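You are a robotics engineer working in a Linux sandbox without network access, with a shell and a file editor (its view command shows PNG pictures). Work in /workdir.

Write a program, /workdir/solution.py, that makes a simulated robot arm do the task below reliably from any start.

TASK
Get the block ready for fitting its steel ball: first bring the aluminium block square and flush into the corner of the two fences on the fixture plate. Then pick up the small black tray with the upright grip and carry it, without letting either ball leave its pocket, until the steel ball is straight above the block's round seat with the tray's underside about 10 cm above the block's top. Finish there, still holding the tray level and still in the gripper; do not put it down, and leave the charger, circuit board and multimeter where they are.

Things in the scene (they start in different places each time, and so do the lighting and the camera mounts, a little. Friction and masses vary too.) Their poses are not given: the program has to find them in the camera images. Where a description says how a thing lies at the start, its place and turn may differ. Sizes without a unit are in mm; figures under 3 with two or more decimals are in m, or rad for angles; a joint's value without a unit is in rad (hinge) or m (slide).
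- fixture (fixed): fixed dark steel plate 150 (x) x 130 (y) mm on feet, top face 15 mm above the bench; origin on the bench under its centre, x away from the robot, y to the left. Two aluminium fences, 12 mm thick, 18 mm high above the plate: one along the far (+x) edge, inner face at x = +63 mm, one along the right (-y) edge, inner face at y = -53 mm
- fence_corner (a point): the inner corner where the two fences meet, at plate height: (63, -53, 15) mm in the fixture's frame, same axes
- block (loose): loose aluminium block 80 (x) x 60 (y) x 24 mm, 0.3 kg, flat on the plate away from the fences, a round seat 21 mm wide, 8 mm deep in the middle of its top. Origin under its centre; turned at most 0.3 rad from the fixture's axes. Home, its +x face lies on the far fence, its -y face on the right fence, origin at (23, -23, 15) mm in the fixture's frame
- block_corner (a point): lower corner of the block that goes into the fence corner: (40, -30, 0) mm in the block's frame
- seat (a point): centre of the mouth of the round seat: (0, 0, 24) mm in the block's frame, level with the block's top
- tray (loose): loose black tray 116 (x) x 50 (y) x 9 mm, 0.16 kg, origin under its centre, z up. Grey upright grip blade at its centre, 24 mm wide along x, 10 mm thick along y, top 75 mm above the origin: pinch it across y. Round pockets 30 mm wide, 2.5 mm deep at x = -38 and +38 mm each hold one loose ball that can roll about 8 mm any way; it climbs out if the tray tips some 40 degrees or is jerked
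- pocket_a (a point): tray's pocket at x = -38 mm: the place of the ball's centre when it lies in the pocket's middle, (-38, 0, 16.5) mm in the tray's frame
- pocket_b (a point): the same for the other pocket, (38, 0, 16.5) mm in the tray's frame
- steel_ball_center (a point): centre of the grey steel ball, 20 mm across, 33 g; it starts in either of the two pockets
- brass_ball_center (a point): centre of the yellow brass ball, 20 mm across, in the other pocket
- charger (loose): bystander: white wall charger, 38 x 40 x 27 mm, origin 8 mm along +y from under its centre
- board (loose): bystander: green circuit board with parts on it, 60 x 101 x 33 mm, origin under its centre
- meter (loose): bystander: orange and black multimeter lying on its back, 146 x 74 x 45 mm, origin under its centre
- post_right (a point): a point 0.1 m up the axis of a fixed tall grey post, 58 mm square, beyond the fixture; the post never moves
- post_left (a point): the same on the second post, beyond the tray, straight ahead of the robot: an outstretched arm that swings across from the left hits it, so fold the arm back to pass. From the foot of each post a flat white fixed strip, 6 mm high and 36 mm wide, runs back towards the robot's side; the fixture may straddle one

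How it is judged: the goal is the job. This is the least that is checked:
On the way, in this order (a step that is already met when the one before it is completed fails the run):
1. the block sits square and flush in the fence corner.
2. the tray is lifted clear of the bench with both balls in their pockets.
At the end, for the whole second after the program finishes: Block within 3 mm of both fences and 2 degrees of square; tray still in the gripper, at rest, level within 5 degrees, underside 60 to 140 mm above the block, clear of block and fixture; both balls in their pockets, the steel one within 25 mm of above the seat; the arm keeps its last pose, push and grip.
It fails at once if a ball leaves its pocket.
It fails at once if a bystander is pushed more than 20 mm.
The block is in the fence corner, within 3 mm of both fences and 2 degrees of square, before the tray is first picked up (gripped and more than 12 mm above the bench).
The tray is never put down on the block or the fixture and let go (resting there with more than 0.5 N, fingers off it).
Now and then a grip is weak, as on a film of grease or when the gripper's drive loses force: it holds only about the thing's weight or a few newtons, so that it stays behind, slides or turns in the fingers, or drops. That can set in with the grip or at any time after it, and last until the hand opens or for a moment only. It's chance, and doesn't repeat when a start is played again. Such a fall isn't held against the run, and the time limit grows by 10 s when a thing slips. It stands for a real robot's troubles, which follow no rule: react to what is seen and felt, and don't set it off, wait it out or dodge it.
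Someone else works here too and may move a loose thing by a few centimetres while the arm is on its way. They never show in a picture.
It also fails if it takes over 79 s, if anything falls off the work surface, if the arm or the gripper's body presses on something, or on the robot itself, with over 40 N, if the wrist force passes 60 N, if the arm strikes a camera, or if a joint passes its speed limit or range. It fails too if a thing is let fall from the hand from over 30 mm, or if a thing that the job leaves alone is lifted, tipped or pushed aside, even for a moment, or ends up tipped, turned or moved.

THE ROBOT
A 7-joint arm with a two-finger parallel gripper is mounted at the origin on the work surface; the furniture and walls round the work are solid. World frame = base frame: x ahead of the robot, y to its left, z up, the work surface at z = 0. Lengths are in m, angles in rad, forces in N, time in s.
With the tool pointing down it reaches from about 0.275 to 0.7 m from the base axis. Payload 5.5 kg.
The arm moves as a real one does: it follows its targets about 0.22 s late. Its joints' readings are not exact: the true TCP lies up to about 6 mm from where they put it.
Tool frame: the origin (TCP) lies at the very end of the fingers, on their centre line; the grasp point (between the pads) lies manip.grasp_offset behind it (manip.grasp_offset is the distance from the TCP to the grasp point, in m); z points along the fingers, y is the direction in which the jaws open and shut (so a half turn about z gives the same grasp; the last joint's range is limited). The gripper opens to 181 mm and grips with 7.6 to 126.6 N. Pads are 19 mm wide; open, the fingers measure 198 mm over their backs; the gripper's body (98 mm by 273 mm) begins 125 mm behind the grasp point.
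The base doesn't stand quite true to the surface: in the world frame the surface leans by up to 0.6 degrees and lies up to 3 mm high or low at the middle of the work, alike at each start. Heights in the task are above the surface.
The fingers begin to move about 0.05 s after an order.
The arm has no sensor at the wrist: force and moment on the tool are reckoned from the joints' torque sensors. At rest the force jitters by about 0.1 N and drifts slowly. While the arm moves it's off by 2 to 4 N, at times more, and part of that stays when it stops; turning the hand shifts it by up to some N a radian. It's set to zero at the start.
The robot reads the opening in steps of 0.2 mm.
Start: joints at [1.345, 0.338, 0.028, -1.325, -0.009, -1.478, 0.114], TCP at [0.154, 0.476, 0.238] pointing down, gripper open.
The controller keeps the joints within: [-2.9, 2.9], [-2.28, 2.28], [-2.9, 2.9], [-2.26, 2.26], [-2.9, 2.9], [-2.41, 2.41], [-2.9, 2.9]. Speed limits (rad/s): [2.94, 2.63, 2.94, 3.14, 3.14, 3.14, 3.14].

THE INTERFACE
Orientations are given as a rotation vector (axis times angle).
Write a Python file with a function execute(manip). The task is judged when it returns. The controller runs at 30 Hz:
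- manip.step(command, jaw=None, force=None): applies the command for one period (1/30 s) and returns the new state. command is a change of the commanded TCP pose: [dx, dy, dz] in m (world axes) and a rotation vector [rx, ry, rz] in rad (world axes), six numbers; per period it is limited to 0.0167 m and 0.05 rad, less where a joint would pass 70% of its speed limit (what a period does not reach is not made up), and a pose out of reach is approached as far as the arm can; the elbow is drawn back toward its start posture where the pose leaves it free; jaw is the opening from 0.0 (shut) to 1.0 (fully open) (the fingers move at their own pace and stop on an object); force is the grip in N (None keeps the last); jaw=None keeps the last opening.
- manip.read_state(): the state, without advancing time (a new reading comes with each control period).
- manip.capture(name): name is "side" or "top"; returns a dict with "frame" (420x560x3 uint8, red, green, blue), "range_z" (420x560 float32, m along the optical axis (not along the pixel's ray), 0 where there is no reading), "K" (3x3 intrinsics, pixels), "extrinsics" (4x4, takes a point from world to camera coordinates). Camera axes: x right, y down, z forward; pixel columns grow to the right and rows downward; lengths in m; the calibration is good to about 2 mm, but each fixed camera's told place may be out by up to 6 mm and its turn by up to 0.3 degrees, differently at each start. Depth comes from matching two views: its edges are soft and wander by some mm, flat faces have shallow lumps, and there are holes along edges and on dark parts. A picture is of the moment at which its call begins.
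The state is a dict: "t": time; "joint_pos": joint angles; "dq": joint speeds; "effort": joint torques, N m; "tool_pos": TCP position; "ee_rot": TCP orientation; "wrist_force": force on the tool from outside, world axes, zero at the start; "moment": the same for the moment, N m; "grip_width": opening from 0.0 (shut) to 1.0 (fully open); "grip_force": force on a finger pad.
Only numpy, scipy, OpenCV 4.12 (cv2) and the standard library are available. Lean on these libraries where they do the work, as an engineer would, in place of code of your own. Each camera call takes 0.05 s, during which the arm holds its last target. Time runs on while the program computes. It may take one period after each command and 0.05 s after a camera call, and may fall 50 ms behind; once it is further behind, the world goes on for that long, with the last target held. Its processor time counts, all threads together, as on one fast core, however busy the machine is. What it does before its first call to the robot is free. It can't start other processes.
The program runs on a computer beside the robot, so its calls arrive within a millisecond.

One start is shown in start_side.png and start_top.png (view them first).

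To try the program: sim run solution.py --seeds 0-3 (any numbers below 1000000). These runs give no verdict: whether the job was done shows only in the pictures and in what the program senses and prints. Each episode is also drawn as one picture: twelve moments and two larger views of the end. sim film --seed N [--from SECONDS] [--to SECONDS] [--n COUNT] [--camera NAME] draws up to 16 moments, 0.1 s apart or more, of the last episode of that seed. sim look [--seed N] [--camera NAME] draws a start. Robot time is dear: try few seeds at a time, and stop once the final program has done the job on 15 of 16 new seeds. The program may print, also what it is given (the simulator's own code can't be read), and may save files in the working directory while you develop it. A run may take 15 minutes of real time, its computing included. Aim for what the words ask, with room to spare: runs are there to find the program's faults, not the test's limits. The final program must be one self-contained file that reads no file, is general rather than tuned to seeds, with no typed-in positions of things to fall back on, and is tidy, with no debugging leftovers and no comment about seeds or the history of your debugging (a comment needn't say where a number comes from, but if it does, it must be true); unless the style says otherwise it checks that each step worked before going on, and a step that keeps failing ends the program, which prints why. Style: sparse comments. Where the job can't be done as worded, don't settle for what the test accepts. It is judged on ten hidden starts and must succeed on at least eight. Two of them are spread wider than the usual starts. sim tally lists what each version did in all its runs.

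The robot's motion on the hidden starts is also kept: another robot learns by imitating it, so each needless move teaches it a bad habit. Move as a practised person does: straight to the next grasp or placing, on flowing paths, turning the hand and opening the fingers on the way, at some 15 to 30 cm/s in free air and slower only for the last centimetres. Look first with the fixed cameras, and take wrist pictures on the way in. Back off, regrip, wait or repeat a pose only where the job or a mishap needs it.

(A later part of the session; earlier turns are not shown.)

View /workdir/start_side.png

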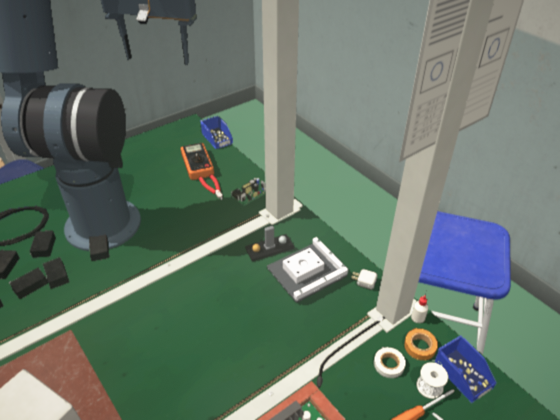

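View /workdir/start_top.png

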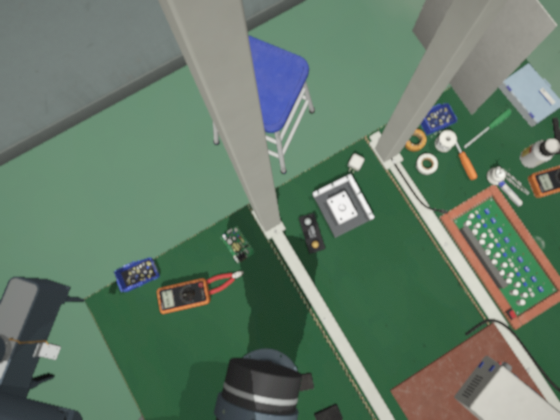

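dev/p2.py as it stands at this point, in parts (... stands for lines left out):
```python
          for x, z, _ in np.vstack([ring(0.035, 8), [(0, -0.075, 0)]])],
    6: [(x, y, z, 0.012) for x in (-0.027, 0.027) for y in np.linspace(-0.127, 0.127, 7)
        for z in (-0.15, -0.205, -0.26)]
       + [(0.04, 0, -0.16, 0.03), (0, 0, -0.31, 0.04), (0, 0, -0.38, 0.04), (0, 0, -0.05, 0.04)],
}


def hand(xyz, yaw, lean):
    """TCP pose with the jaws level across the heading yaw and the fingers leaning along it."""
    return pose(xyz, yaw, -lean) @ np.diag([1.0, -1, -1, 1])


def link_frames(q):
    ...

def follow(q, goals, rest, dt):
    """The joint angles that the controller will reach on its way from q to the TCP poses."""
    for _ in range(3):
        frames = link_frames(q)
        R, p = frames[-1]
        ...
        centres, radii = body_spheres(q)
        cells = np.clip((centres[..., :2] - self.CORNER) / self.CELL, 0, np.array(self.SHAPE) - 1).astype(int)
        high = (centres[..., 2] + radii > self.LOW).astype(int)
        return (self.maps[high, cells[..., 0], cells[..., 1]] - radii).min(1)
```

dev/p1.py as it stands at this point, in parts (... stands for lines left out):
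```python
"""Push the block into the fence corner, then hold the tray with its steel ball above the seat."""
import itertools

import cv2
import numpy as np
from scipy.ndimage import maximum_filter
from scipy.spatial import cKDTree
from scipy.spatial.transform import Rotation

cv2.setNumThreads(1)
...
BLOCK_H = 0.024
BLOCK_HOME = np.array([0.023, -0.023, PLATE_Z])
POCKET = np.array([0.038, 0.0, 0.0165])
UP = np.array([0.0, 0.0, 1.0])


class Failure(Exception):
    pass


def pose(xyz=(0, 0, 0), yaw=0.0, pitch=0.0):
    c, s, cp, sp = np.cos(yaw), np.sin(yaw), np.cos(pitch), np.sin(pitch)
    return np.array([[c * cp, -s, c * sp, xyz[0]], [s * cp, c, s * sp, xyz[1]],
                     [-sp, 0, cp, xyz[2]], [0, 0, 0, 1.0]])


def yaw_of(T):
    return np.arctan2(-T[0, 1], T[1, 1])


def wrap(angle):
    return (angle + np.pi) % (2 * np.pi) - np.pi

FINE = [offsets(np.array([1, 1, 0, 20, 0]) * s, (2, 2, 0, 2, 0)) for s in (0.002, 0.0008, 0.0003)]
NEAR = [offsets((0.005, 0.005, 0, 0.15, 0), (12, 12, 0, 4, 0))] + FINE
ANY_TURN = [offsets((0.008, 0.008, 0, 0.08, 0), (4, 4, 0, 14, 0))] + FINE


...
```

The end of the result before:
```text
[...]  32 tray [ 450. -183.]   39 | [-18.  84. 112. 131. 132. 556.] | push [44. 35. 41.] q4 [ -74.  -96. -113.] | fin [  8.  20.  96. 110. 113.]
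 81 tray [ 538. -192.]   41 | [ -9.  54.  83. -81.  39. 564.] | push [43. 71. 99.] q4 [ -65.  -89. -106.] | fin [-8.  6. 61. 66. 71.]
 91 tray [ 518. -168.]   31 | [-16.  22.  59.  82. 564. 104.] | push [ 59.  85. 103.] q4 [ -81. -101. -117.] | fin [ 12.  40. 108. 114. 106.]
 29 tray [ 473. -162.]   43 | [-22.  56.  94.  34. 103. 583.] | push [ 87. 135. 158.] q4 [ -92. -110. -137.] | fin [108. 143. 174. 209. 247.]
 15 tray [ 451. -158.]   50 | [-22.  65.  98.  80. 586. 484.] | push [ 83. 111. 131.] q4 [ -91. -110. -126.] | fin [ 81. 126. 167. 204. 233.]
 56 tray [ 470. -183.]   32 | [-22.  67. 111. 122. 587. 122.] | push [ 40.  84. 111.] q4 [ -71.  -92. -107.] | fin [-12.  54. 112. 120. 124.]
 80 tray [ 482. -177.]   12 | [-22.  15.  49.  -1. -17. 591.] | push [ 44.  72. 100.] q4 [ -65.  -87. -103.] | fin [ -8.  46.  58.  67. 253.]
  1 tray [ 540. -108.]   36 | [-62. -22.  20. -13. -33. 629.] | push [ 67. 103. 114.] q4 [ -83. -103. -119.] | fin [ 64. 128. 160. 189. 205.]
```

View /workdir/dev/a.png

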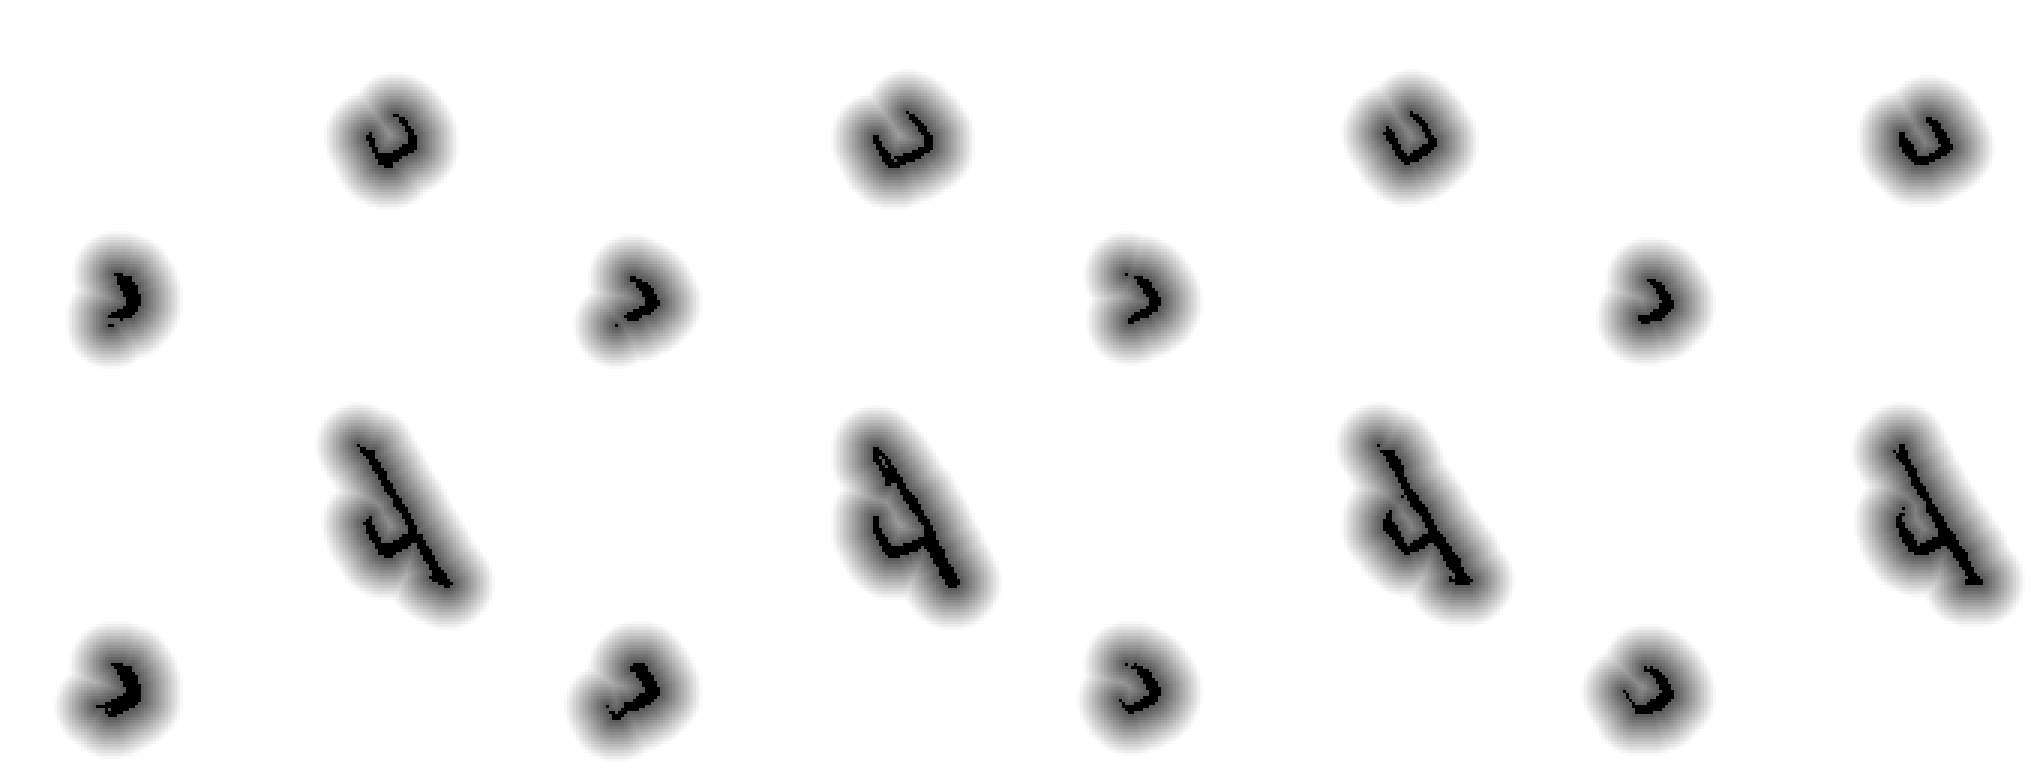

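```bash
cd /workdir/dev; python3 - <<'E'
s=open('p2.py').read()
s=s.replace("""       + [(0.04, 0, -0.16, 0.03), (0, 0, -0.31, 0.04), (0, 0, -0.38, 0.04), (0, 0, -0.05, 0.04)],""",
"""       + [(0, y, z, 0.012) for y in (-0.027, 0.027) for z in (-0.01, -0.04, -0.07, -0.1, -0.13)]
       + [(0.04, 0, -0.16, 0.03), (0, 0, -0.31, 0.04), (0, 0, -0.38, 0.04)],""")
s=s.replace('''def hand(xyz, yaw, lean):
    """TCP pose with the jaws level across the heading yaw and the fingers leaning along it."""
    return pose(xyz, yaw, -lean) @ np.diag([1.0, -1, -1, 1])
''','''def hand(point):
    """TCP pose of a waypoint (x, y, z, heading, lean): the jaws lie level across the heading."""
    return pose(point[:3], point[3], -point[4]) * (1, -1, -1, 1)
''')
s=s.replace("for _ in range(3):","for _ in range(2):").replace("dt / 3","dt / 2")
s=s.replace("""        return (self.maps[high, cells[..., 0], cells[..., 1]] - radii).min(1)""","""        to_posts = self.maps[high, cells[..., 0], cells[..., 1]] - radii
        to_base = (np.linalg.norm(centres[..., :2], axis=2) - radii - 0.14)[:, -len(SPHERES[6]):]
        return np.minimum(to_posts.min(1), to_base.min(1))""")
open('p2.py','w').write(s)
E
cat > p3.py <<'E'


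# ---------------------------------------------------------------- motion

def timed(start, legs):
    """Times and waypoints of a route, given as legs (waypoint, speed)."""
    points = np.array([start] + [point for point, _ in legs])
    steps = np.diff(points, axis=0)
    spans = np.maximum(np.linalg.norm(steps[:, :3], axis=1) / [speed for _, speed in legs],
                       np.linalg.norm(steps[:, 3:], axis=1) / TURN_SPEED)
    return np.r_[0, np.cumsum(spans + 1e-6)], points


def moved(point, shift):
    return point + np.r_[shift, 0, 0]


class Arm:
    """Runs along a queue of waypoints, smoothed so that corners blend and the route can change."""

    def __init__(self, manip):
        self.manip = manip
        self.state = manip.read_state()
        self.rest = self.state["joint_pos"]
        self.sent = self.tcp()
        self.target = np.r_[self.sent[:3, 3], np.arctan2(self.sent[1, 0], self.sent[0, 0]), 0]
        self.forces = deque([self.state["wrist_force"]], 30)
        self.restart(self.target)

    def restart(self, point, blend=0.5):
        self.window = np.hanning(round(blend / DT) + 2)[1:-1]
        self.recent = deque([point] * len(self.window), len(self.window))
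        self.queue = deque()

    def tcp(self):
        T = pose(self.state["tool_pos"])
        T[:3, :3] = Rotation.from_rotvec(self.state["ee_rot"]).as_matrix()
        return T

    def force(self, count=3):
        return np.mean(list(self.forces)[-count:], 0)

    def head(self):
        return self.recent[-1]

    def go(self, legs):
        times, points = timed(self.head(), legs)
        at = np.linspace(0, times[-1], int(np.ceil(times[-1] / DT)) + 1)[1:]
        self.queue = deque(make_interp_spline(times, points, k=1)(at))

    def moving(self):
        return bool(self.queue) or np.ptp(self.recent, axis=0).max() > 1e-4

    def step(self, extra=(0, 0, 0), **grip):
        self.recent.append(self.queue.popleft() if self.queue else self.head())
        self.target = moved(np.average(self.recent, 0, self.window), extra)
        T = hand(self.target)
        turn = Rotation.from_matrix(T[:3, :3] @ self.sent[:3, :3].T).as_rotvec()
        self.state = self.manip.step(np.r_[T[:3, 3] - self.sent[:3, 3], turn], **grip)
        self.sent = T
        self.forces.append(self.state["wrist_force"])

    def wait(self, seconds):
        for _ in range(round(seconds / DT)):
            self.step()

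    def finish(self):
        while self.moving():
            self.step()
        self.wait(LAG)

    def choose(self, posts, routes, costs, samples=20):
        """Index of the cheapest route that leaves room to the posts and to the joints' limits."""
        goals, spans = [], []
        for legs in routes:
            times, points = timed(self.head(), legs)
            at = np.linspace(0, times[-1], samples + 1)[1:]
            at[np.abs(at[:, None] - times[-6:]).argmin(0)] = times[-6:]
            goals.append([hand(p) for p in make_interp_spline(times, points, k=1)(at)])
            spans.append(np.diff(at, prepend=0))
        q = np.tile(self.state["joint_pos"], (len(routes), 1))
        room = np.full(len(routes), np.inf)
        for goal, span in zip(np.swapaxes(goals, 0, 1), np.transpose(spans)):
            q = follow(q, goal, self.rest, span[:, None])
            slack = np.minimum((JOINT_RANGE - np.abs(q)).min(1), np.minimum(-q[:, 3], -q[:, 5]) - 0.3)
            room = np.minimum.reduce([room, posts.clearance(q), 0.5 * slack])
        best = np.argmin(np.array(costs) + 60 * np.maximum(ROOM - room, 0))
        print('choose', best, (room*1e3).round())
        if room[best] < 0:
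            raise Failure("no route passes clear of the posts")
        return best


# ---------------------------------------------------------------- the job

def push_point(block, heading, lean):
    """Waypoint at which the open fingers touch the block to either side of its free corner."""
    angle = heading - yaw_of(block)
    between = apply(block, (-0.04 - PUSH_GAP / 2 * np.sin(angle), 0.03 - PUSH_GAP / 2 * np.cos(angle), 0))
    tip = between - PAD_WIDTH / 2 * np.cos(lean) * pose(yaw=heading)[:3, 0]
    return np.r_[tip[:2], PLATE_Z + 0.011, heading, lean]


class Job:
    def __init__(self, manip):
        self.manip = manip
        self.arm = Arm(manip)
        self.survey()

    def survey(self):
        views = {name: View(self.manip.capture(name)) for name in ("top", "side")}
        self.posts = Posts(views.values())
        fixture, tray = search_bench(views["top"])
        fits = {name: Match([view], fixture_model, fixture, CAMERA_ERROR) for name, view in views.items()}
        if min(fit.quality for fit in fits.values()) < GOOD:
            raise Failure("the fixture was not found")
        top, side = fits["top"].pose, fits["side"].pose
        self.fixture = pose(0.6 * top[:3, 3] + 0.4 * side[:3, 3], (yaw_of(top) + yaw_of(side)) / 2)
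        self.shifts = {name: self.fixture[:3, 3] - fit.pose[:3, 3] for name, fit in fits.items()}
        for name, view in views.items():
            view.shift(self.shifts[name])
        block = Match(views.values(), block_model, self.fixture @ pose(PLATE_Z * UP), NEAR)
        tray = Match(views.values(), tray_model, pose(self.shifts["top"]) @ tray, FINE)
        if min(block.quality, tray.quality) < GOOD:
            raise Failure("the block or the tray was not found")
        self.block, self.tray = block.pose, tray.pose
        print('shifts', self.shifts, self.fixture[:2,3], self.tray[:2,3], self.block_error())

    def look(self, *names):
        return [View(self.manip.capture(name), self.shifts[name]) for name in names]

    def track(self, views, model, last):
        """The thing's pose now, or None if too little of it shows."""
        fit = Match(views, model, last, NEAR)
        d=np.linalg.inv(last)@fit.pose;print('%.2f'%self.arm.state['t'], model.__name__, 'q %.2f seen %.2f'%(fit.quality, fit.seen), (d[:2,3]*1e3).round(1), np.degrees(yaw_of(d)).round(1))
        return fit.pose if fit.quality > GOOD and fit.seen > 0.45 else None

    def block_error(self):
        """Gaps to the far and the right fence, and the turn from square."""
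        T = np.linalg.inv(self.fixture) @ self.block
        corners = apply(T, [(0.04, 0.03, 0), (0.04, -0.03, 0), (-0.04, -0.03, 0)])
        return np.array([0.063 - corners[:, 0].max(), corners[:, 1].min() + 0.053, yaw_of(T)])

    def approach(self, name, model, final_legs):
        """Run the queued route, following the thing if it is moved. False if the hand bumps."""
        arm, wait = self.arm, 0
        while arm.queue:
            arm.step()
            wait -= 1
            if wait <= 0 and len(arm.queue) * DT < 1.5:
                wait = 11
                last = getattr(self, name)
                seen = self.track(self.look("side"), model, last)
                if seen is not None and apart(seen, last) > 0.006:
                    setattr(self, name, seen)
                    arm.go(final_legs())

    def push_legs(self, heading, lean):
        start = moved(push_point(self.block, heading, lean),
                      self.block[:3, :3] @ (-STANDOFF, STANDOFF, 0))
        return [(moved(start, 0.075 * UP), FAST), (moved(start, 0.025 * UP), 0.15), (start, 0.08)]

    def reach_block(self):
        arm, here = self.arm, self.arm.head()
        routes, costs, grips = [], [], []
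        for angle, lean in ((-0.785, 0.2), (-0.785, 0.05), (-0.55, 0.2), (-0.55, 0.4)):
            grip = (yaw_of(self.fixture) + angle, lean)
            legs = self.push_legs(*grip)
            home = push_point(self.fixture @ pose(BLOCK_HOME), *grip)
            for bend in bends(here, legs[0][0]):
                routes.append(bend + legs[1:] + [(home, 0.03)])
                costs.append(timed(here, bend)[0][-1] + abs(angle + 0.785) + abs(lean - 0.2))
                grips.append(grip)
        best = arm.choose(self.posts, routes, costs)
        arm.go(routes[best][:-1])
        arm.step(jaw=PUSH_GAP / JAW_SPAN, force=60)
        self.approach("block", block_model, lambda: self.push_legs(*grips[best]))
        return grips[best]

    def push_block(self, heading, lean):
        """Slide the block on until both fences push back."""
        arm = self.arm
        axes = (self.fixture[:3, :2] * (1, -1)).T
        home = push_point(self.fixture @ pose(BLOCK_HOME), heading, lean)[:3]
        extra, speed, bias, held = np.zeros(3), np.zeros(2), arm.force(8), 0
        for k in range(round(15 / DT)):
            left = axes @ (home - arm.target[:3])
            load = -axes @ (arm.force(2) - bias)
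            wanted = np.clip(1.5 * (left - 0.005), 0.006, 0.06) * np.clip(1 - load / 12, -1, 1)
            speed = np.minimum(wanted, speed + 0.2 * DT)
            extra += speed @ axes * DT
            arm.step(extra)
            held = held + 1 if load.min() > 9 else 0
            if held > 25:
                break
        arm.restart(arm.target)
        offset = (arm.state["tool_pos"] - home) * (1, 1, 0)
        print('offset', offset, axes@offset)
        self.block = self.track(self.look("side"), block_model, self.fixture @ pose(BLOCK_HOME))
        print('err', self.block_error())
        for name in self.shifts:
            self.shifts[name] = self.shifts[name] + offset
        self.fixture, self.block, self.tray = (pose(offset) @ T for T in (self.fixture, self.block, self.tray))

    def grasp_legs(self, lean):
        heading = yaw_of(self.tray)
        heading += np.pi * np.round((yaw_of(self.fixture) - heading) / np.pi)
        grasp = np.r_[apply(self.tray, (0, 0, GRIP_HEIGHT)), heading, lean]
        grasp = moved(grasp, self.manip.grasp_offset * hand(grasp)[:3, 2])
        back = apply(pose(yaw=heading), (-0.035, 0, 0.065))
        return [(moved(grasp, back), FAST), (moved(grasp, 0.35 * back), 0.12), (grasp, 0.06)]

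    def carry_legs(self, grasp, turn):
        in_hand = np.linalg.inv(hand(grasp)) @ self.tray
        end = grasp + (0, 0, 0, turn, 0)
        seat = apply(self.fixture, BLOCK_HOME + (BLOCK_H + HOVER) * UP)
        end = moved(end, seat - apply(hand(end) @ in_hand, POCKET * (1, 1, 0)))
        return [(moved(grasp, 0.065 * UP), 0.1), (end, 0.16)]

    def reach_tray(self):
        arm, here = self.arm, self.arm.head()
        clear = moved(here, apply(pose(yaw=here[3]), (-0.012, 0, 0.002)))
        away = [(clear, 0.08), (moved(clear, 0.07 * UP), 0.2)]
        options = list(itertools.product((0.25, 0.4, 0.52, 0.64, 0.76, 0.88), (0, -0.35, 0.35)))
        routes = []
        for lean, turn in options:
            legs = self.grasp_legs(lean)
            routes.append(away + legs + self.carry_legs(legs[-1][0], turn))
        best = arm.choose(self.posts, routes, [lean + abs(turn) for lean, turn in options])
        lean, self.turn = options[best]
        arm.go(routes[best][:-2])
        arm.wait(0.5)
        arm.step(jaw=GRASP_GAP / JAW_SPAN)
        self.approach("tray", tray_model, lambda: self.grasp_legs(lean))

    def grip_tray(self):
        arm = self.arm
        while arm.moving():
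            arm.step()
        for gap in np.arange(GRASP_GAP, 0.004, -0.07 * DT):
            arm.step(jaw=gap / JAW_SPAN, force=GRIP_FORCE)
        arm.step(jaw=0.0)
        arm.wait(0.15)
        for n in ("side", "top"):
            v = self.look(n)
            self.track(v, tray_model, self.tray);self.track(v, block_model, self.block)

    def carry(self):
        arm = self.arm
        arm.restart(arm.target, 0.7)
        in_hand = np.linalg.inv(arm.tcp()) @ self.tray
        arm.go(self.carry_legs(arm.target, self.turn))
        k = 0
        while arm.moving() or k % 10:
            arm.step()
            k += 1
            if k % 10 == 0:
                guess = arm.tcp() @ in_hand
                for n in ("side", "top"):
                    fit = Match(self.look(n), tray_model, guess, IN_HAND)
                    d=np.linalg.inv(guess)@fit.pose;print('%.2f'%self.arm.state['t'], n,'z %.3f q %.2f seen %.2f'%(guess[2,3],fit.quality, fit.seen), (d[:3,3]*1e3).round(1), np.degrees(d[0,2]).round(1), arm.state['grip_force'], arm.state['grip_width']*181)
                    break
        arm.wait(.3)
        self.look("side","top")

    def run(self):
        self.push_block(*self.reach_block())
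        self.reach_tray()
        self.grip_tray()
        self.carry()


def apart(a, b):
    return np.linalg.norm(a[:3, 3] - b[:3, 3]) + 0.05 * abs(wrap(yaw_of(a) - yaw_of(b)))


def bends(start, end):
    """Arcs from start to end that draw the hand in towards the base by various amounts."""
    u = np.linspace(0, 1, 13)[1:, None]
    first, last = np.arctan2(start[1], start[0]), np.arctan2(end[1], end[0])
    for share, radius in itertools.product((0.85, 1.0, 1.15), (0.28, 0.34, 0.4)):
        middle = start + 0.65 * (end - start)
        middle[:2] = radius * pose(yaw=first + share * (last - first))[:2, 0]
        yield [(p, FAST) for p in (1 - u) ** 2 * start + 2 * u * (1 - u) * middle + u ** 2 * end]


def execute(manip):
    try:
        Job(manip).run()
    except Failure as failure:
        print("Stopped:", failure)
E
python3 - <<'E'
s=open('p1.py').read()
s=s.replace("import itertools\n","import itertools\nfrom collections import deque\n").replace("from scipy.spatial import cKDTree\n","").replace("from scipy.ndimage","from scipy.interpolate import make_interp_spline\nfrom scipy.ndimage")
s=s.replace("UP = np.array([0.0, 0.0, 1.0])\n","""UP = np.array([0.0, 0.0, 1.0])

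DT = 1 / 30
LAG = 0.22
JAW_SPAN = 0.181
PAD_WIDTH = 0.019
FAST = 0.28
TURN_SPEED = 0.9
ROOM = 0.045
PUSH_GAP = 0.048
STANDOFF = 0.014
GRASP_GAP = 0.04
GRIP_HEIGHT = 0.048
GRIP_FORCE = 50.0
HOVER = 0.1
GOOD = 0.3
""")
s=s.replace("ANY_TURN =","""CAMERA_ERROR = [offsets((0.004, 0.004, 0, 0.03, 0), (8, 8, 0, 1, 0))] + FINE
IN_HAND = [offsets((0.005, 0, 0.005, 0, 0.1), (6, 0, 10, 0, 4))] + [
    offsets(np.array([1, 0, 1, 0, 20]) * s, (2, 0, 2, 0, 2)) for s in (0.002, 0.0007)]
ANY_TURN =""")
open('p1.py','w').write(s)
E
cat p1.py p2.py p3.py > ../solution.py
cat > wrap.py <<'E'


_exec = execute
class _Rec:
    def __init__(s, m): s.m=m; s.grasp_offset=m.grasp_offset; s.log=[]; s.caps=[]
    def read_state(s): return s.m.read_state()
    def step(s, c, **k):
        r=s.m.step(c, **k); s.log.append((r,np.array(c),k)); return r
    def capture(s, n):
        st=s.m.read_state(); c=s.m.capture(n); s.caps.append((n,st,c)); return c
def execute(manip):
    import pickle, time
    np.set_printoptions(precision=4,suppress=True,linewidth=200)
    r=_Rec(manip)
    try: _exec(r)
    finally:
        name='/workdir/dev/logs/%d.pkl'%(time.time()*1000%1e9); print(name)
        pickle.dump((r.log,r.caps),open(name,'wb'))
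E
mkdir -p logs
cat > fake.py <<'E'
import sys,pickle,time;sys.path.insert(0,'..')
from solution import *
import solution
np.set_printoptions(precision=3,suppress=True,linewidth=220)
S=pickle.load(open('set.pkl','rb'));st=pickle.load(open(sorted(__import__('glob').glob('cap_*'))[0],'rb'))['state']
P=Posts([View(S[2][n]) for n in('top','side')])
class M:
    grasp_offset=.0115
    def __init__(s,seed):
        s.seed=seed;s.s=dict(st);s.T=pose(st['tool_pos']);s.T[:3,:3]=Rotation.from_rotvec(st['ee_rot']).as_matrix();s.Q=[]
    def read_state(s):return s.s
    def capture(s,n):return S[s.seed][n]
    def step(s,c,**k):
        s.T=s.T.copy();s.T[:3,3]+=c[:3];s.T[:3,:3]=Rotation.from_rotvec(c[3:]).as_matrix()@s.T[:3,:3]
        q=follow(s.s['joint_pos'][None],s.T[None],st['joint_pos'],DT)[0];s.Q.append(q)
        s.s=dict(s.s,t=s.s['t']+DT,joint_pos=q,tool_pos=s.T[:3,3],ee_rot=Rotation.from_matrix(s.T[:3,:3]).as_rotvec());return s.s
if __name__=='__main__':
  solution.print=lambda *a:None
  Job.track=lambda *a:None
  for seed in sorted(S):
    m=M(seed);t=time.time();j=Job(m);j.posts=P;a=j.arm;out=[]
    def rep():
        Q=np.array(m.Q);m.Q=[];out.append('T %.1f cl %3.0f v %.2f lim %.2f q6 %.2f'%(len(Q)*DT,P.clearance(Q).min()*1e3,(abs(np.diff(Q,axis=0))/DT/[2.94,2.63,2.94,3.14,3.14,3.14,3.14]).max(),(JOINT_RANGE-abs(Q)).min(),Q[:,5].max()))
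    try:
        g=j.reach_block();a.go([(push_point(j.fixture@pose(BLOCK_HOME),*g),.03)]);a.finish();rep()
        j.reach_tray();a.finish();rep();lean=a.target[4]
        a.go(j.carry_legs(a.target,j.turn));a.finish();rep()
        print(seed,' | '.join(out),'push %.2f %.2f lean %.2f turn %.2f'%(g[0]-yaw_of(j.fixture),g[1],lean,j.turn))
    except Failure as e: print(seed,out,e)
E
OMP_NUM_THREADS=1 python3 fake.py
```

```text
0 T 7.0 cl  43 v 0.77 lim 0.17 q6 -0.81 | T 3.2 cl  45 v 0.31 lim 0.57 q6 -0.84 | T 2.8 cl  48 v 0.18 lim 0.57 q6 -0.87 push -0.79 0.20 lean 0.40 turn 0.00
1 T 6.6 cl  51 v 0.56 lim 0.19 q6 -0.70 | T 3.4 cl  45 v 0.52 lim 0.31 q6 -0.67 | T 3.2 cl  45 v 0.14 lim 0.37 q6 -0.83 push -0.79 0.20 lean 0.76 turn 0.00
2 T 6.6 cl  39 v 0.54 lim 0.17 q6 -0.71 | T 2.9 cl  48 v 0.45 lim 0.30 q6 -0.61 | T 2.5 cl  46 v 0.17 lim 0.31 q6 -0.61 push -0.79 0.20 lean 0.40 turn 0.00
3 T 6.6 cl  54 v 0.50 lim 0.23 q6 -0.71 | T 3.3 cl  56 v 0.28 lim 0.47 q6 -0.72 | T 2.9 cl  56 v 0.12 lim 0.52 q6 -0.88 push -0.79 0.20 lean 0.40 turn 0.00
10 T 6.7 cl  31 v 1.24 lim 0.16 q6 -0.83 | T 2.7 cl  35 v 0.35 lim 0.28 q6 -0.54 | T 2.7 cl  53 v 0.16 lim 0.28 q6 -0.55 push -0.79 0.20 lean 0.40 turn 0.00
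11 T 6.7 cl  47 v 0.61 lim 0.16 q6 -0.59 | T 3.2 cl  45 v 0.87 lim 0.14 q6 -0.51 | T 2.7 cl  45 v 0.12 lim 0.19 q6 -0.83 push -0.79 0.20 lean 0.88 turn 0.00
12 T 6.4 cl  59 v 0.47 lim 0.21 q6 -0.69 | T 3.3 cl  28 v 0.32 lim 0.39 q6 -0.73 | T 2.7 cl  28 v 0.16 lim 0.39 q6 -0.76 push -0.79 0.20 lean 0.40 turn 0.00
13 T 7.1 cl  48 v 0.56 lim 0.20 q6 -0.73 | T 3.2 cl  46 v 0.63 lim 0.35 q6 -0.64 | T 2.4 cl  50 v 0.16 lim 0.38 q6 -0.80 push -0.79 0.20 lean 0.76 turn 0.00
14 T 6.7 cl  34 v 0.42 lim 0.29 q6 -0.90 | T 2.7 cl  38 v 0.28 lim 0.39 q6 -0.73 | T 2.8 cl  66 v 0.22 lim 0.39 q6 -0.73 push -0.79 0.20 lean 0.25 turn 0.00
15 T 6.3 cl  42 v 0.81 lim 0.17 q6 -0.67 | T 3.5 cl  58 v 0.26 lim 0.47 q6 -0.69 | T 2.8 cl  55 v 0.14 lim 0.48 q6 -0.88 push -0.79 0.20 lean 0.25 turn 0.00
16 T 6.3 cl  52 v 0.54 lim 0.23 q6 -0.71 | T 3.4 cl  56 v 0.29 lim 0.44 q6 -0.71 | T 2.6 cl  56 v 0.14 lim 0.45 q6 -0.87 push -0.79 0.20 lean 0.40 turn 0.00
17 T 7.0 cl  39 v 0.42 lim 0.27 q6 -0.83 | T 2.9 cl  39 v 0.35 lim 0.35 q6 -0.67 | T 2.9 cl  56 v 0.17 lim 0.36 q6 -0.67 push -0.79 0.20 lean 0.40 turn 0.00
18 T 6.1 cl  49 v 0.58 lim 0.18 q6 -0.65 | T 3.2 cl  52 v 0.33 lim 0.39 q6 -0.68 | T 2.8 cl  52 v 0.11 lim 0.39 q6 -0.75 push -0.79 0.20 lean 0.40 turn 0.00
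19 T 6.8 cl  44 v 0.64 lim 0.20 q6 -0.65 | T 3.3 cl  45 v 0.21 lim 0.37 q6 -0.67 | T 3.0 cl  47 v 0.09 lim 0.83 q6 -0.99 push -0.79 0.20 lean 0.25 turn 0.00
20 T 6.3 cl  42 v 0.82 lim 0.18 q6 -0.71 | T 3.0 cl  67 v 0.35 lim 0.25 q6 -0.71 | T 2.5 cl  67 v 0.15 lim 0.25 q6 -0.71 push -0.79 0.20 lean 0.40 turn 0.00
21 T 6.8 cl  59 v 0.49 lim 0.21 q6 -0.73 | T 3.1 cl  52 v 0.65 lim 0.27 q6 -0.63 | T 2.6 cl  52 v 0.13 lim 0.28 q6 -0.75 push -0.79 0.20 lean 0.76 turn 0.00
22 T 6.5 cl  50 v 0.63 lim 0.19 q6 -0.64 | T 2.8 cl  72 v 0.64 lim 0.39 q6 -0.66 | T 2.9 cl  46 v 0.16 lim 0.40 q6 -0.90 push -0.55 0.40 lean 0.76 turn -0.35
23 T 6.2 cl  48 v 0.55 lim 0.21 q6 -0.75 | T 2.8 cl  45 v 0.39 lim 0.33 q6 -0.75 | T 2.5 cl  93 v 0.18 lim 0.33 q6 -0.75 push -0.79 0.20 lean 0.25 turn 0.00
24 T 6.7 cl  67 v 0.44 lim 0.24 q6 -0.66 | T 2.8 cl  60 v 0.25 lim 0.30 q6 -0.66 | T 2.5 cl  60 v 0.16 lim 0.30 q6 -0.66 push -0.79 0.20 lean 0.25 turn 0.00
25 T 6.7 cl  47 v 0.59 lim 0.21 q6 -0.67 | T 3.5 cl  62 v 0.25 lim 0.39 q6 -0.67 | T 2.8 cl  59 v 0.10 lim 0.70 q6 -0.99 push -0.79 0.20 lean 0.25 turn 0.00
26 T 6.5 cl  50 v 0.49 lim 0.24 q6 -0.77 | T 2.9 cl  44 v 0.48 lim 0.21 q6 -0.64 | T 3.1 cl  44 v 0.13 lim 0.22 q6 -0.65 push -0.79 0.20 lean 0.64 turn 0.00
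27 T 7.1 cl  42 v 0.39 lim 0.28 q6 -0.74 | T 3.3 cl  58 v 0.33 lim 0.43 q6 -0.79 | T 2.9 cl  58 v 0.19 lim 0.43 q6 -0.86 push -0.79 0.20 lean 0.40 turn 0.00
28 T 6.5 cl  44 v 0.81 lim 0.17 q6 -0.66 | T 3.7 cl  37 v 0.29 lim 0.45 q6 -0.68 | T 3.1 cl  39 v 0.12 lim 0.64 q6 -0.98 push -0.79 0.20 lean 0.40 turn 0.00
29 T 6.7 cl  49 v 0.58 lim 0.22 q6 -0.70 | T 3.3 cl  52 v 0.23 lim 0.49 q6 -0.71 | T 2.8 cl  48 v 0.11 lim 0.50 q6 -0.86 push -0.79 0.20 lean 0.25 turn 0.00
30 T 6.3 cl  57 v 0.53 lim 0.19 q6 -0.65 | T 3.0 cl  44 v 0.35 lim 0.28 q6 -0.68 | T 2.4 cl  44 v 0.15 lim 0.29 q6 -0.71 push -0.79 0.20 lean 0.40 turn 0.00
31 T 7.0 cl  55 v 0.45 lim 0.26 q6 -0.79 | T 3.0 cl  50 v 0.48 lim 0.28 q6 -0.70 | T 3.1 cl  51 v 0.15 lim 0.29 q6 -0.71 push -0.79 0.20 lean 0.64 turn 0.00
32 T 6.6 cl  46 v 0.55 lim 0.21 q6 -0.75 | T 3.2 cl  53 v 0.32 lim 0.46 q6 -0.79 | T 2.5 cl  52 v 0.20 lim 0.47 q6 -0.84 push -0.79 0.20 lean 0.25 turn 0.00
33 T 6.6 cl  43 v 0.41 lim 0.27 q6 -0.79 | T 3.2 cl  43 v 0.27 lim 0.42 q6 -0.79 | T 3.0 cl  69 v 0.19 lim 0.42 q6 -0.79 push -0.79 0.20 lean 0.25 turn 0.00
34 T 6.8 cl  61 v 0.43 lim 0.26 q6 -0.72 | T 2.9 cl  20 v 0.49 lim 0.27 q6 -0.69 | T 2.8 cl  20 v 0.11 lim 0.27 q6 -0.70 push -0.79 0.20 lean 0.64 turn 0.00
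35 T 6.7 cl  41 v 0.43 lim 0.29 q6 -0.98 | T 2.8 cl  43 v 0.25 lim 0.46 q6 -0.81 | T 2.8 cl  52 v 0.21 lim 0.46 q6 -0.82 push -0.55 0.20 lean 0.40 turn 0.00
36 T 6.3 cl  39 v 0.41 lim 0.23 q6 -0.70 | T 2.7 cl  53 v 0.34 lim 0.30 q6 -0.67 | T 2.6 cl  54 v 0.18 lim 0.30 q6 -0.67 push -0.79 0.20 lean 0.25 turn 0.00
37 T 6.7 cl  60 v 0.49 lim 0.22 q6 -0.74 | T 2.9 cl  55 v 0.35 lim 0.42 q6 -0.75 | T 2.4 cl  55 v 0.17 lim 0.43 q6 -0.75 push -0.79 0.20 lean 0.40 turn 0.00
38 T 6.7 cl  48 v 0.41 lim 0.27 q6 -0.75 | T 2.6 cl  66 v 0.27 lim 0.26 q6 -0.61 | T 2.7 cl  79 v 0.18 lim 0.26 q6 -0.61 push -0.79 0.20 lean 0.25 turn 0.00
39 T 7.0 cl  37 v 0.46 lim 0.27 q6 -0.99 | T 2.7 cl  54 v 0.25 lim 0.42 q6 -0.76 | T 2.6 cl  85 v 0.17 lim 0.42 q6 -0.76 push -0.79 0.05 lean 0.25 turn 0.00
40 T 6.5 cl  58 v 0.48 lim 0.20 q6 -0.67 | T 2.8 cl  26 v 0.52 lim 0.10 q6 -0.41 | T 2.7 cl  26 v 0.16 lim 0.11 q6 -0.41 push -0.79 0.20 lean 0.52 turn 0.00
41 T 6.6 cl  46 v 0.40 lim 0.28 q6 -0.74 | T 2.7 cl  27 v 0.46 lim 0.13 q6 -0.44 | T 2.7 cl  27 v 0.15 lim 0.14 q6 -0.44 push -0.79 0.20 lean 0.52 turn 0.00
42 T 6.7 cl  60 v 0.47 lim 0.21 q6 -0.69 | T 3.0 cl  24 v 0.46 lim 0.24 q6 -0.59 | T 2.9 cl  25 v 0.13 lim 0.25 q6 -0.59 push -0.79 0.20 lean 0.52 turn 0.00
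43 T 6.7 cl  40 v 0.43 lim 0.28 q6 -0.88 | T 2.9 cl  41 v 0.28 lim 0.43 q6 -0.81 | T 2.9 cl  74 v 0.21 lim 0.43 q6 -0.82 push -0.79 0.20 lean 0.25 turn 0.00
44 T 6.9 cl  49 v 0.48 lim 0.25 q6 -0.76 | T 3.1 cl  28 v 0.26 lim 0.48 q6 -0.77 | T 2.6 cl  29 v 0.13 lim 0.48 q6 -0.83 push -0.79 0.20 lean 0.40 turn 0.00
45 T 7.2 cl  47 v 0.45 lim 0.27 q6 -0.95 | T 3.5 cl  44 v 0.25 lim 0.44 q6 -0.87 | T 3.4 cl  44 v 0.19 lim 0.44 q6 -0.87 push -0.79 0.05 lean 0.25 turn 0.00
46 T 6.4 cl  45 v 0.44 lim 0.23 q6 -0.73 | T 3.0 cl  47 v 0.71 lim 0.21 q6 -0.63 | T 2.5 cl  47 v 0.13 lim 0.22 q6 -0.73 push -0.79 0.20 lean 0.76 turn 0.00
47 T 6.5 cl  43 v 0.55 lim 0.18 q6 -0.73 | T 3.1 cl  40 v 0.46 lim 0.37 q6 -0.76 | T 2.6 cl  44 v 0.15 lim 0.37 q6 -0.76 push -0.79 0.20 lean 0.52 turn 0.00
48 T 6.5 cl  51 v 0.47 lim 0.23 q6 -0.78 | T 2.6 cl  60 v 0.26 lim 0.33 q6 -0.68 | T 2.4 cl  72 v 0.17 lim 0.34 q6 -0.68 push -0.79 0.20 lean 0.25 turn 0.00
49 T 6.5 cl  44 v 0.54 lim 0.24 q6 -0.84 | T 2.9 cl  54 v 0.34 lim 0.47 q6 -0.71 | T 2.6 cl  54 v 0.14 lim 0.47 q6 -0.71 push -0.79 0.20 lean 0.52 turn 0.00
50 T 6.2 cl  60 v 0.49 lim 0.20 q6 -0.66 | T 3.2 cl  26 v 0.76 lim 0.14 q6 -0.58 | T 2.6 cl  27 v 0.13 lim 0.15 q6 -0.84 push -0.79 0.20 lean 0.88 turn 0.00
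51 T 6.8 cl  46 v 0.42 lim 0.29 q6 -0.91 | T 2.7 cl  58 v 0.24 lim 0.62 q6 -0.83 | T 2.5 cl  58 v 0.10 lim 0.63 q6 -0.83 push -0.79 0.05 lean 0.25 turn 0.00
52 T 6.1 cl  48 v 0.60 lim 0.17 q6 -0.72 | T 2.9 cl   0 v 0.34 lim 0.30 q6 -0.62 | T 2.6 cl   0 v 0.15 lim 0.31 q6 -0.62 push -0.79 0.20 lean 0.40 turn 0.00
53 T 6.9 cl  58 v 0.44 lim 0.27 q6 -0.78 | T 2.7 cl  42 v 0.33 lim 0.11 q6 -0.45 | T 2.6 cl  40 v 0.16 lim 0.11 q6 -0.45 push -0.79 0.20 lean 0.52 turn 0.00
54 T 6.9 cl  48 v 0.61 lim 0.18 q6 -0.78 | T 3.1 cl  58 v 0.34 lim 0.60 q6 -0.82 | T 2.5 cl  48 v 0.17 lim 0.61 q6 -0.86 push -0.79 0.20 lean 0.40 turn 0.00
55 T 6.5 cl  48 v 0.71 lim 0.20 q6 -0.56 | T 2.8 cl  76 v 0.62 lim 0.28 q6 -0.57 | T 3.0 cl  54 v 0.17 lim 0.29 q6 -0.85 push -0.55 0.40 lean 0.64 turn -0.35
56 T 6.9 cl  45 v 0.49 lim 0.24 q6 -0.85 | T 2.8 cl  48 v 0.28 lim 0.48 q6 -0.81 | T 2.6 cl  59 v 0.18 lim 0.48 q6 -0.81 push -0.79 0.20 lean 0.25 turn 0.00
57 T 6.5 cl  62 v 0.47 lim 0.24 q6 -0.71 | T 3.1 cl  30 v 0.37 lim 0.31 q6 -0.66 | T 2.8 cl  30 v 0.13 lim 0.31 q6 -0.67 push -0.79 0.20 lean 0.52 turn 0.00
58 T 6.1 cl  45 v 0.43 lim 0.24 q6 -0.70 | T 2.8 cl  18 v 0.45 lim 0.29 q6 -0.62 | T 2.7 cl  20 v 0.12 lim 0.29 q6 -0.63 push -0.55 0.20 lean 0.52 turn 0.00
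59 T 6.5 cl  46 v 0.44 lim 0.22 q6 -0.65 | T 3.1 cl  45 v 0.31 lim 0.34 q6 -0.69 | T 2.4 cl  44 v 0.18 lim 0.34 q6 -0.77 push -0.79 0.20 lean 0.25 turn 0.00
60 T 6.6 cl  42 v 0.45 lim 0.27 q6 -0.90 | T 2.7 cl  46 v 0.23 lim 0.41 q6 -0.75 | T 2.8 cl  78 v 0.21 lim 0.42 q6 -0.75 push -0.79 0.20 lean 0.25 turn 0.00
61 T 6.6 cl  58 v 0.52 lim 0.23 q6 -0.69 | T 3.2 cl  50 v 0.69 lim 0.21 q6 -0.61 | T 2.6 cl  50 v 0.12 lim 0.25 q6 -0.83 push -0.79 0.20 lean 0.88 turn 0.00
62 T 6.4 cl  45 v 0.61 lim 0.17 q6 -0.76 | T 3.5 cl  63 v 0.36 lim 0.46 q6 -0.79 | T 2.7 cl  62 v 0.23 lim 0.46 q6 -0.94 push -0.79 0.20 lean 0.25 turn 0.00
63 T 6.7 cl  48 v 0.64 lim 0.18 q6 -0.81 | T 2.7 cl  51 v 0.73 lim 0.13 q6 -0.59 | T 2.7 cl  44 v 0.16 lim 0.13 q6 -0.59 push -0.79 0.20 lean 0.64 turn 0.00
64 T 6.6 cl  62 v 0.44 lim 0.26 q6 -0.71 | T 2.9 cl  20 v 0.29 lim 0.35 q6 -0.70 | T 2.5 cl  20 v 0.13 lim 0.35 q6 -0.70 push -0.79 0.20 lean 0.40 turn 0.00
65 T 6.6 cl  49 v 0.48 lim 0.26 q6 -0.94 | T 3.1 cl  53 v 0.28 lim 0.11 q6 -0.47 | T 3.4 cl  53 v 0.15 lim 0.11 q6 -0.47 push -0.79 0.05 lean 0.40 turn 0.00
66 T 6.5 cl  60 v 0.49 lim 0.21 q6 -0.69 | T 2.9 cl  22 v 0.36 lim 0.29 q6 -0.61 | T 2.6 cl  22 v 0.12 lim 0.30 q6 -0.61 push -0.79 0.20 lean 0.40 turn 0.00
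67 T 6.5 cl  47 v 0.69 lim 0.19 q6 -0.75 | T 3.1 cl  48 v 0.30 lim 0.36 q6 -0.71 | T 3.0 cl  48 v 0.14 lim 0.37 q6 -0.72 push -0.79 0.20 lean 0.40 turn 0.00
68 T 6.6 cl  49 v 0.47 lim 0.23 q6 -0.77 | T 3.2 cl  46 v 0.31 lim 0.53 q6 -0.81 | T 3.0 cl  46 v 0.17 lim 0.53 q6 -0.83 push -0.79 0.20 lean 0.40 turn 0.00
69 T 6.8 cl  52 v 0.53 lim 0.23 q6 -0.75 | T 3.1 cl  26 v 0.42 lim 0.28 q6 -0.69 | T 3.4 cl  26 v 0.14 lim 0.29 q6 -0.70 push -0.79 0.20 lean 0.64 turn 0.00
70 T 6.4 cl  60 v 0.43 lim 0.27 q6 -0.75 | T 2.8 cl  16 v 0.31 lim 0.20 q6 -0.51 | T 2.9 cl  16 v 0.13 lim 0.20 q6 -0.52 push -0.79 0.20 lean 0.52 turn 0.00
71 T 6.7 cl  42 v 0.57 lim 0.23 q6 -0.75 | T 2.8 cl  54 v 0.55 lim 0.15 q6 -0.61 | T 2.7 cl  54 v 0.15 lim 0.16 q6 -0.62 push -0.79 0.20 lean 0.64 turn 0.00
72 T 6.7 cl  31 v 0.75 lim 0.21 q6 -0.83 | T 3.0 cl  31 v 0.24 lim 0.65 q6 -0.84 | T 2.6 cl  44 v 0.20 lim 0.65 q6 -0.84 push -0.79 0.20 lean 0.25 turn 0.00
73 T 6.9 cl  44 v 0.45 lim 0.27 q6 -0.88 | T 2.8 cl  49 v 0.28 lim 0.29 q6 -0.59 | T 2.6 cl  54 v 0.16 lim 0.29 q6 -0.59 push -0.79 0.20 lean 0.25 turn 0.00
74 T 6.3 cl  42 v 0.43 lim 0.24 q6 -0.72 | T 3.1 cl  54 v 0.31 lim 0.34 q6 -0.74 | T 2.5 cl  54 v 0.17 lim 0.34 q6 -0.79 push -0.79 0.20 lean 0.25 turn 0.00
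75 T 6.7 cl  52 v 0.45 lim 0.27 q6 -0.91 | T 2.8 cl  50 v 0.13 lim 0.58 q6 -0.74 | T 2.9 cl  50 v 0.11 lim 0.58 q6 -0.74 push -0.79 0.05 lean 0.25 turn 0.00
76 T 6.8 cl  43 v 0.55 lim 0.23 q6 -0.76 | T 3.0 cl  24 v 0.54 lim 0.20 q6 -0.71 | T 2.9 cl  26 v 0.13 lim 0.21 q6 -0.73 push -0.79 0.20 lean 0.76 turn 0.00
77 T 6.8 cl  46 v 0.59 lim 0.22 q6 -0.75 | T 3.4 cl  64 v 0.27 lim 0.52 q6 -0.77 | T 2.8 cl  64 v 0.15 lim 0.52 q6 -0.89 push -0.79 0.20 lean 0.40 turn 0.00
78 T 6.3 cl  49 v 0.59 lim 0.20 q6 -0.72 | T 3.0 cl  22 v 0.77 lim 0.06 q6 -0.61 | T 3.0 cl  22 v 0.15 lim 0.08 q6 -0.82 push -0.79 0.20 lean 0.88 turn 0.00
79 T 6.2 cl  57 v 0.52 lim 0.20 q6 -0.70 | T 3.2 cl  42 v 0.32 lim 0.41 q6 -0.72 | T 2.7 cl  42 v 0.14 lim 0.41 q6 -0.81 push -0.79 0.20 lean 0.40 turn 0.00
80 T 6.9 cl  36 v 0.42 lim 0.28 q6 -0.87 | T 2.8 cl  40 v 0.39 lim 0.20 q6 -0.52 | T 2.9 cl  45 v 0.18 lim 0.21 q6 -0.53 push -0.79 0.20 lean 0.52 turn 0.00
81 T 7.1 cl  39 v 0.41 lim 0.28 q6 -0.82 | T 3.3 cl  39 v 0.36 lim 0.60 q6 -0.86 | T 2.6 cl  47 v 0.21 lim 0.61 q6 -0.89 push -0.79 0.20 lean 0.52 turn 0.00
82 T 6.9 cl  49 v 0.43 lim 0.29 q6 -0.92 | T 2.6 cl  59 v 0.18 lim 0.74 q6 -0.88 | T 2.6 cl  62 v 0.09 lim 0.78 q6 -0.89 push -0.79 0.05 lean 0.25 turn 0.00
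83 T 6.4 cl  46 v 0.68 lim 0.18 q6 -0.67 | T 3.3 cl  48 v 0.30 lim 0.42 q6 -0.70 | T 2.6 cl  48 v 0.13 lim 0.43 q6 -0.78 push -0.79 0.20 lean 0.40 turn 0.00
84 T 6.5 cl  52 v 0.42 lim 0.27 q6 -0.76 | T 2.8 cl  83 v 0.29 lim 0.40 q6 -0.78 | T 2.4 cl  96 v 0.17 lim 0.40 q6 -0.82 push -0.79 0.20 lean 0.25 turn 0.00
85 T 6.4 cl  51 v 0.54 lim 0.22 q6 -0.76 | T 3.0 cl  50 v 0.27 lim 0.35 q6 -0.77 | T 2.5 cl  44 v 0.18 lim 0.36 q6 -0.79 push -0.79 0.20 lean 0.25 turn 0.00
86 T 6.6 cl  43 v 0.90 lim 0.16 q6 -0.63 | T 3.2 cl  52 v 0.67 lim 0.22 q6 -0.63 | T 2.9 cl  52 v 0.10 lim 0.33 q6 -0.90 push -0.79 0.20 lean 0.88 turn 0.00
87 T 6.7 cl  45 v 0.61 lim 0.21 q6 -0.70 | T 2.9 cl  69 v 0.22 lim 0.34 q6 -0.71 | T 2.4 cl  66 v 0.15 lim 0.34 q6 -0.73 push -0.79 0.20 lean 0.25 turn 0.00
88 T 6.2 cl  45 v 0.39 lim 0.28 q6 -0.73 | T 2.8 cl  52 v 0.26 lim 0.37 q6 -0.74 | T 2.4 cl  50 v 0.18 lim 0.37 q6 -0.74 push -0.79 0.20 lean 0.25 turn 0.00
89 T 6.5 cl  36 v 0.63 lim 0.19 q6 -0.47 | T 2.8 cl  53 v 0.78 lim 0.30 q6 -0.50 | T 2.9 cl  45 v 0.14 lim 0.30 q6 -0.94 push -0.55 0.40 lean 0.64 turn 0.00
90 T 6.9 cl  48 v 0.54 lim 0.23 q6 -0.81 | T 3.5 cl  40 v 0.26 lim 0.55 q6 -0.82 | T 3.4 cl  41 v 0.20 lim 0.56 q6 -0.91 push -0.79 0.20 lean 0.40 turn 0.00
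91 T 6.4 cl  41 v 0.38 lim 0.28 q6 -0.72 | T 3.1 cl  50 v 0.42 lim 0.42 q6 -0.74 | T 2.4 cl  50 v 0.15 lim 0.43 q6 -0.74 push -0.79 0.20 lean 0.52 turn 0.00
92 T 6.7 cl  40 v 0.48 lim 0.27 q6 -0.97 | T 2.9 cl  55 v 0.23 lim 0.76 q6 -0.95 | T 2.3 cl  74 v 0.10 lim 0.77 q6 -0.95 push -0.79 0.05 lean 0.25 turn 0.00
93 T 6.4 cl  43 v 0.54 lim 0.24 q6 -0.84 | T 2.7 cl  60 v 0.25 lim 0.42 q6 -0.79 | T 2.6 cl 118 v 0.17 lim 0.42 q6 -0.79 push -0.79 0.20 lean 0.25 turn 0.00
94 T 6.7 cl  38 v 0.56 lim 0.24 q6 -0.86 | T 2.9 cl  45 v 0.18 lim 0.60 q6 -0.86 | T 3.0 cl  45 v 0.13 lim 0.60 q6 -0.86 push -0.79 0.20 lean 0.25 turn 0.00
95 T 6.8 cl  51 v 0.44 lim 0.28 q6 -0.93 | T 3.3 cl  52 v 0.30 lim 0.49 q6 -0.84 | T 2.9 cl  68 v 0.14 lim 0.49 q6 -0.84 push -0.79 0.05 lean 0.40 turn 0.00
96 T 6.7 cl  54 v 0.50 lim 0.24 q6 -0.78 | T 3.2 cl  15 v 0.24 lim 0.41 q6 -0.75 | T 3.4 cl  15 v 0.15 lim 0.42 q6 -0.75 push -0.79 0.20 lean 0.40 turn 0.00
97 T 6.1 cl  56 v 0.50 lim 0.19 q6 -0.62 | T 3.2 cl  44 v 0.37 lim 0.31 q6 -0.65 | T 2.4 cl  44 v 0.14 lim 0.31 q6 -0.72 push -0.79 0.20 lean 0.40 turn 0.00
98 T 6.7 cl  46 v 0.43 lim 0.24 q6 -0.71 | T 3.0 cl  16 v 0.64 lim 0.21 q6 -0.67 | T 2.7 cl  17 v 0.13 lim 0.22 q6 -0.74 push -0.55 0.20 lean 0.76 turn 0.00
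99 T 6.5 cl  48 v 0.43 lim 0.28 q6 -0.90 | T 2.8 cl  50 v 0.25 lim 0.24 q6 -0.60 | T 2.7 cl  50 v 0.13 lim 0.25 q6 -0.60 push -0.79 0.05 lean 0.40 turn 0.00
100 T 6.0 cl  58 v 0.49 lim 0.20 q6 -0.65 | T 3.8 cl  49 v 0.32 lim 0.45 q6 -0.67 | T 2.4 cl  49 v 0.11 lim 0.70 q6 -1.05 push -0.79 0.20 lean 0.40 turn 0.00
101 T 7.1 cl  35 v 1.73 lim 0.16 q6 -0.84 | T 3.3 cl  39 v 0.52 lim 0.42 q6 -0.75 | T 3.3 cl  57 v 0.19 lim 0.46 q6 -0.94 push -0.79 0.20 lean 0.88 turn 0.00
102 T 6.3 cl  47 v 0.44 lim 0.23 q6 -0.74 | T 3.2 cl  81 v 0.45 lim 0.39 q6 -0.77 | T 2.5 cl  46 v 0.18 lim 0.39 q6 -0.90 push -0.79 0.20 lean 0.52 turn 0.00
103 T 6.9 cl  52 v 0.43 lim 0.28 q6 -0.89 | T 3.0 cl  27 v 0.50 lim 0.19 q6 -0.60 | T 3.3 cl  28 v 0.13 lim 0.20 q6 -0.61 push -0.79 0.05 lean 0.64 turn 0.00
104 T 6.9 cl  59 v 0.50 lim 0.23 q6 -0.76 | T 3.1 cl  59 v 0.24 lim 0.40 q6 -0.77 | T 2.9 cl  62 v 0.16 lim 0.40 q6 -0.77 push -0.79 0.20 lean 0.25 turn 0.00
105 T 6.7 cl  45 v 0.56 lim 0.23 q6 -0.82 | T 2.8 cl  45 v 0.17 lim 0.64 q6 -0.83 | T 2.6 cl  45 v 0.14 lim 0.64 q6 -0.83 push -0.79 0.20 lean 0.25 turn 0.00
106 T 6.4 cl  27 v 1.03 lim 0.17 q6 -0.86 | T 3.0 cl  31 v 0.35 lim 0.27 q6 -0.71 | T 3.2 cl  56 v 0.22 lim 0.27 q6 -0.71 push -0.79 0.20 lean 0.40 turn 0.00
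107 T 6.6 cl  47 v 0.55 lim 0.22 q6 -0.84 | T 3.0 cl  17 v 0.49 lim 0.10 q6 -0.51 | T 3.2 cl  20 v 0.18 lim 0.11 q6 -0.52 push -0.79 0.20 lean 0.64 turn 0.00
108 T 6.5 cl  55 v 0.44 lim 0.22 q6 -0.67 | T 3.0 cl  47 v 0.38 lim 0.33 q6 -0.71 | T 2.3 cl  47 v 0.16 lim 0.33 q6 -0.74 push -0.55 0.20 lean 0.40 turn 0.00
109 T 6.6 cl  42 v 0.63 lim 0.22 q6 -0.80 | T 3.2 cl  46 v 0.18 lim 0.68 q6 -0.81 | T 2.8 cl  46 v 0.11 lim 0.72 q6 -0.92 push -0.79 0.20 lean 0.25 turn 0.00
```

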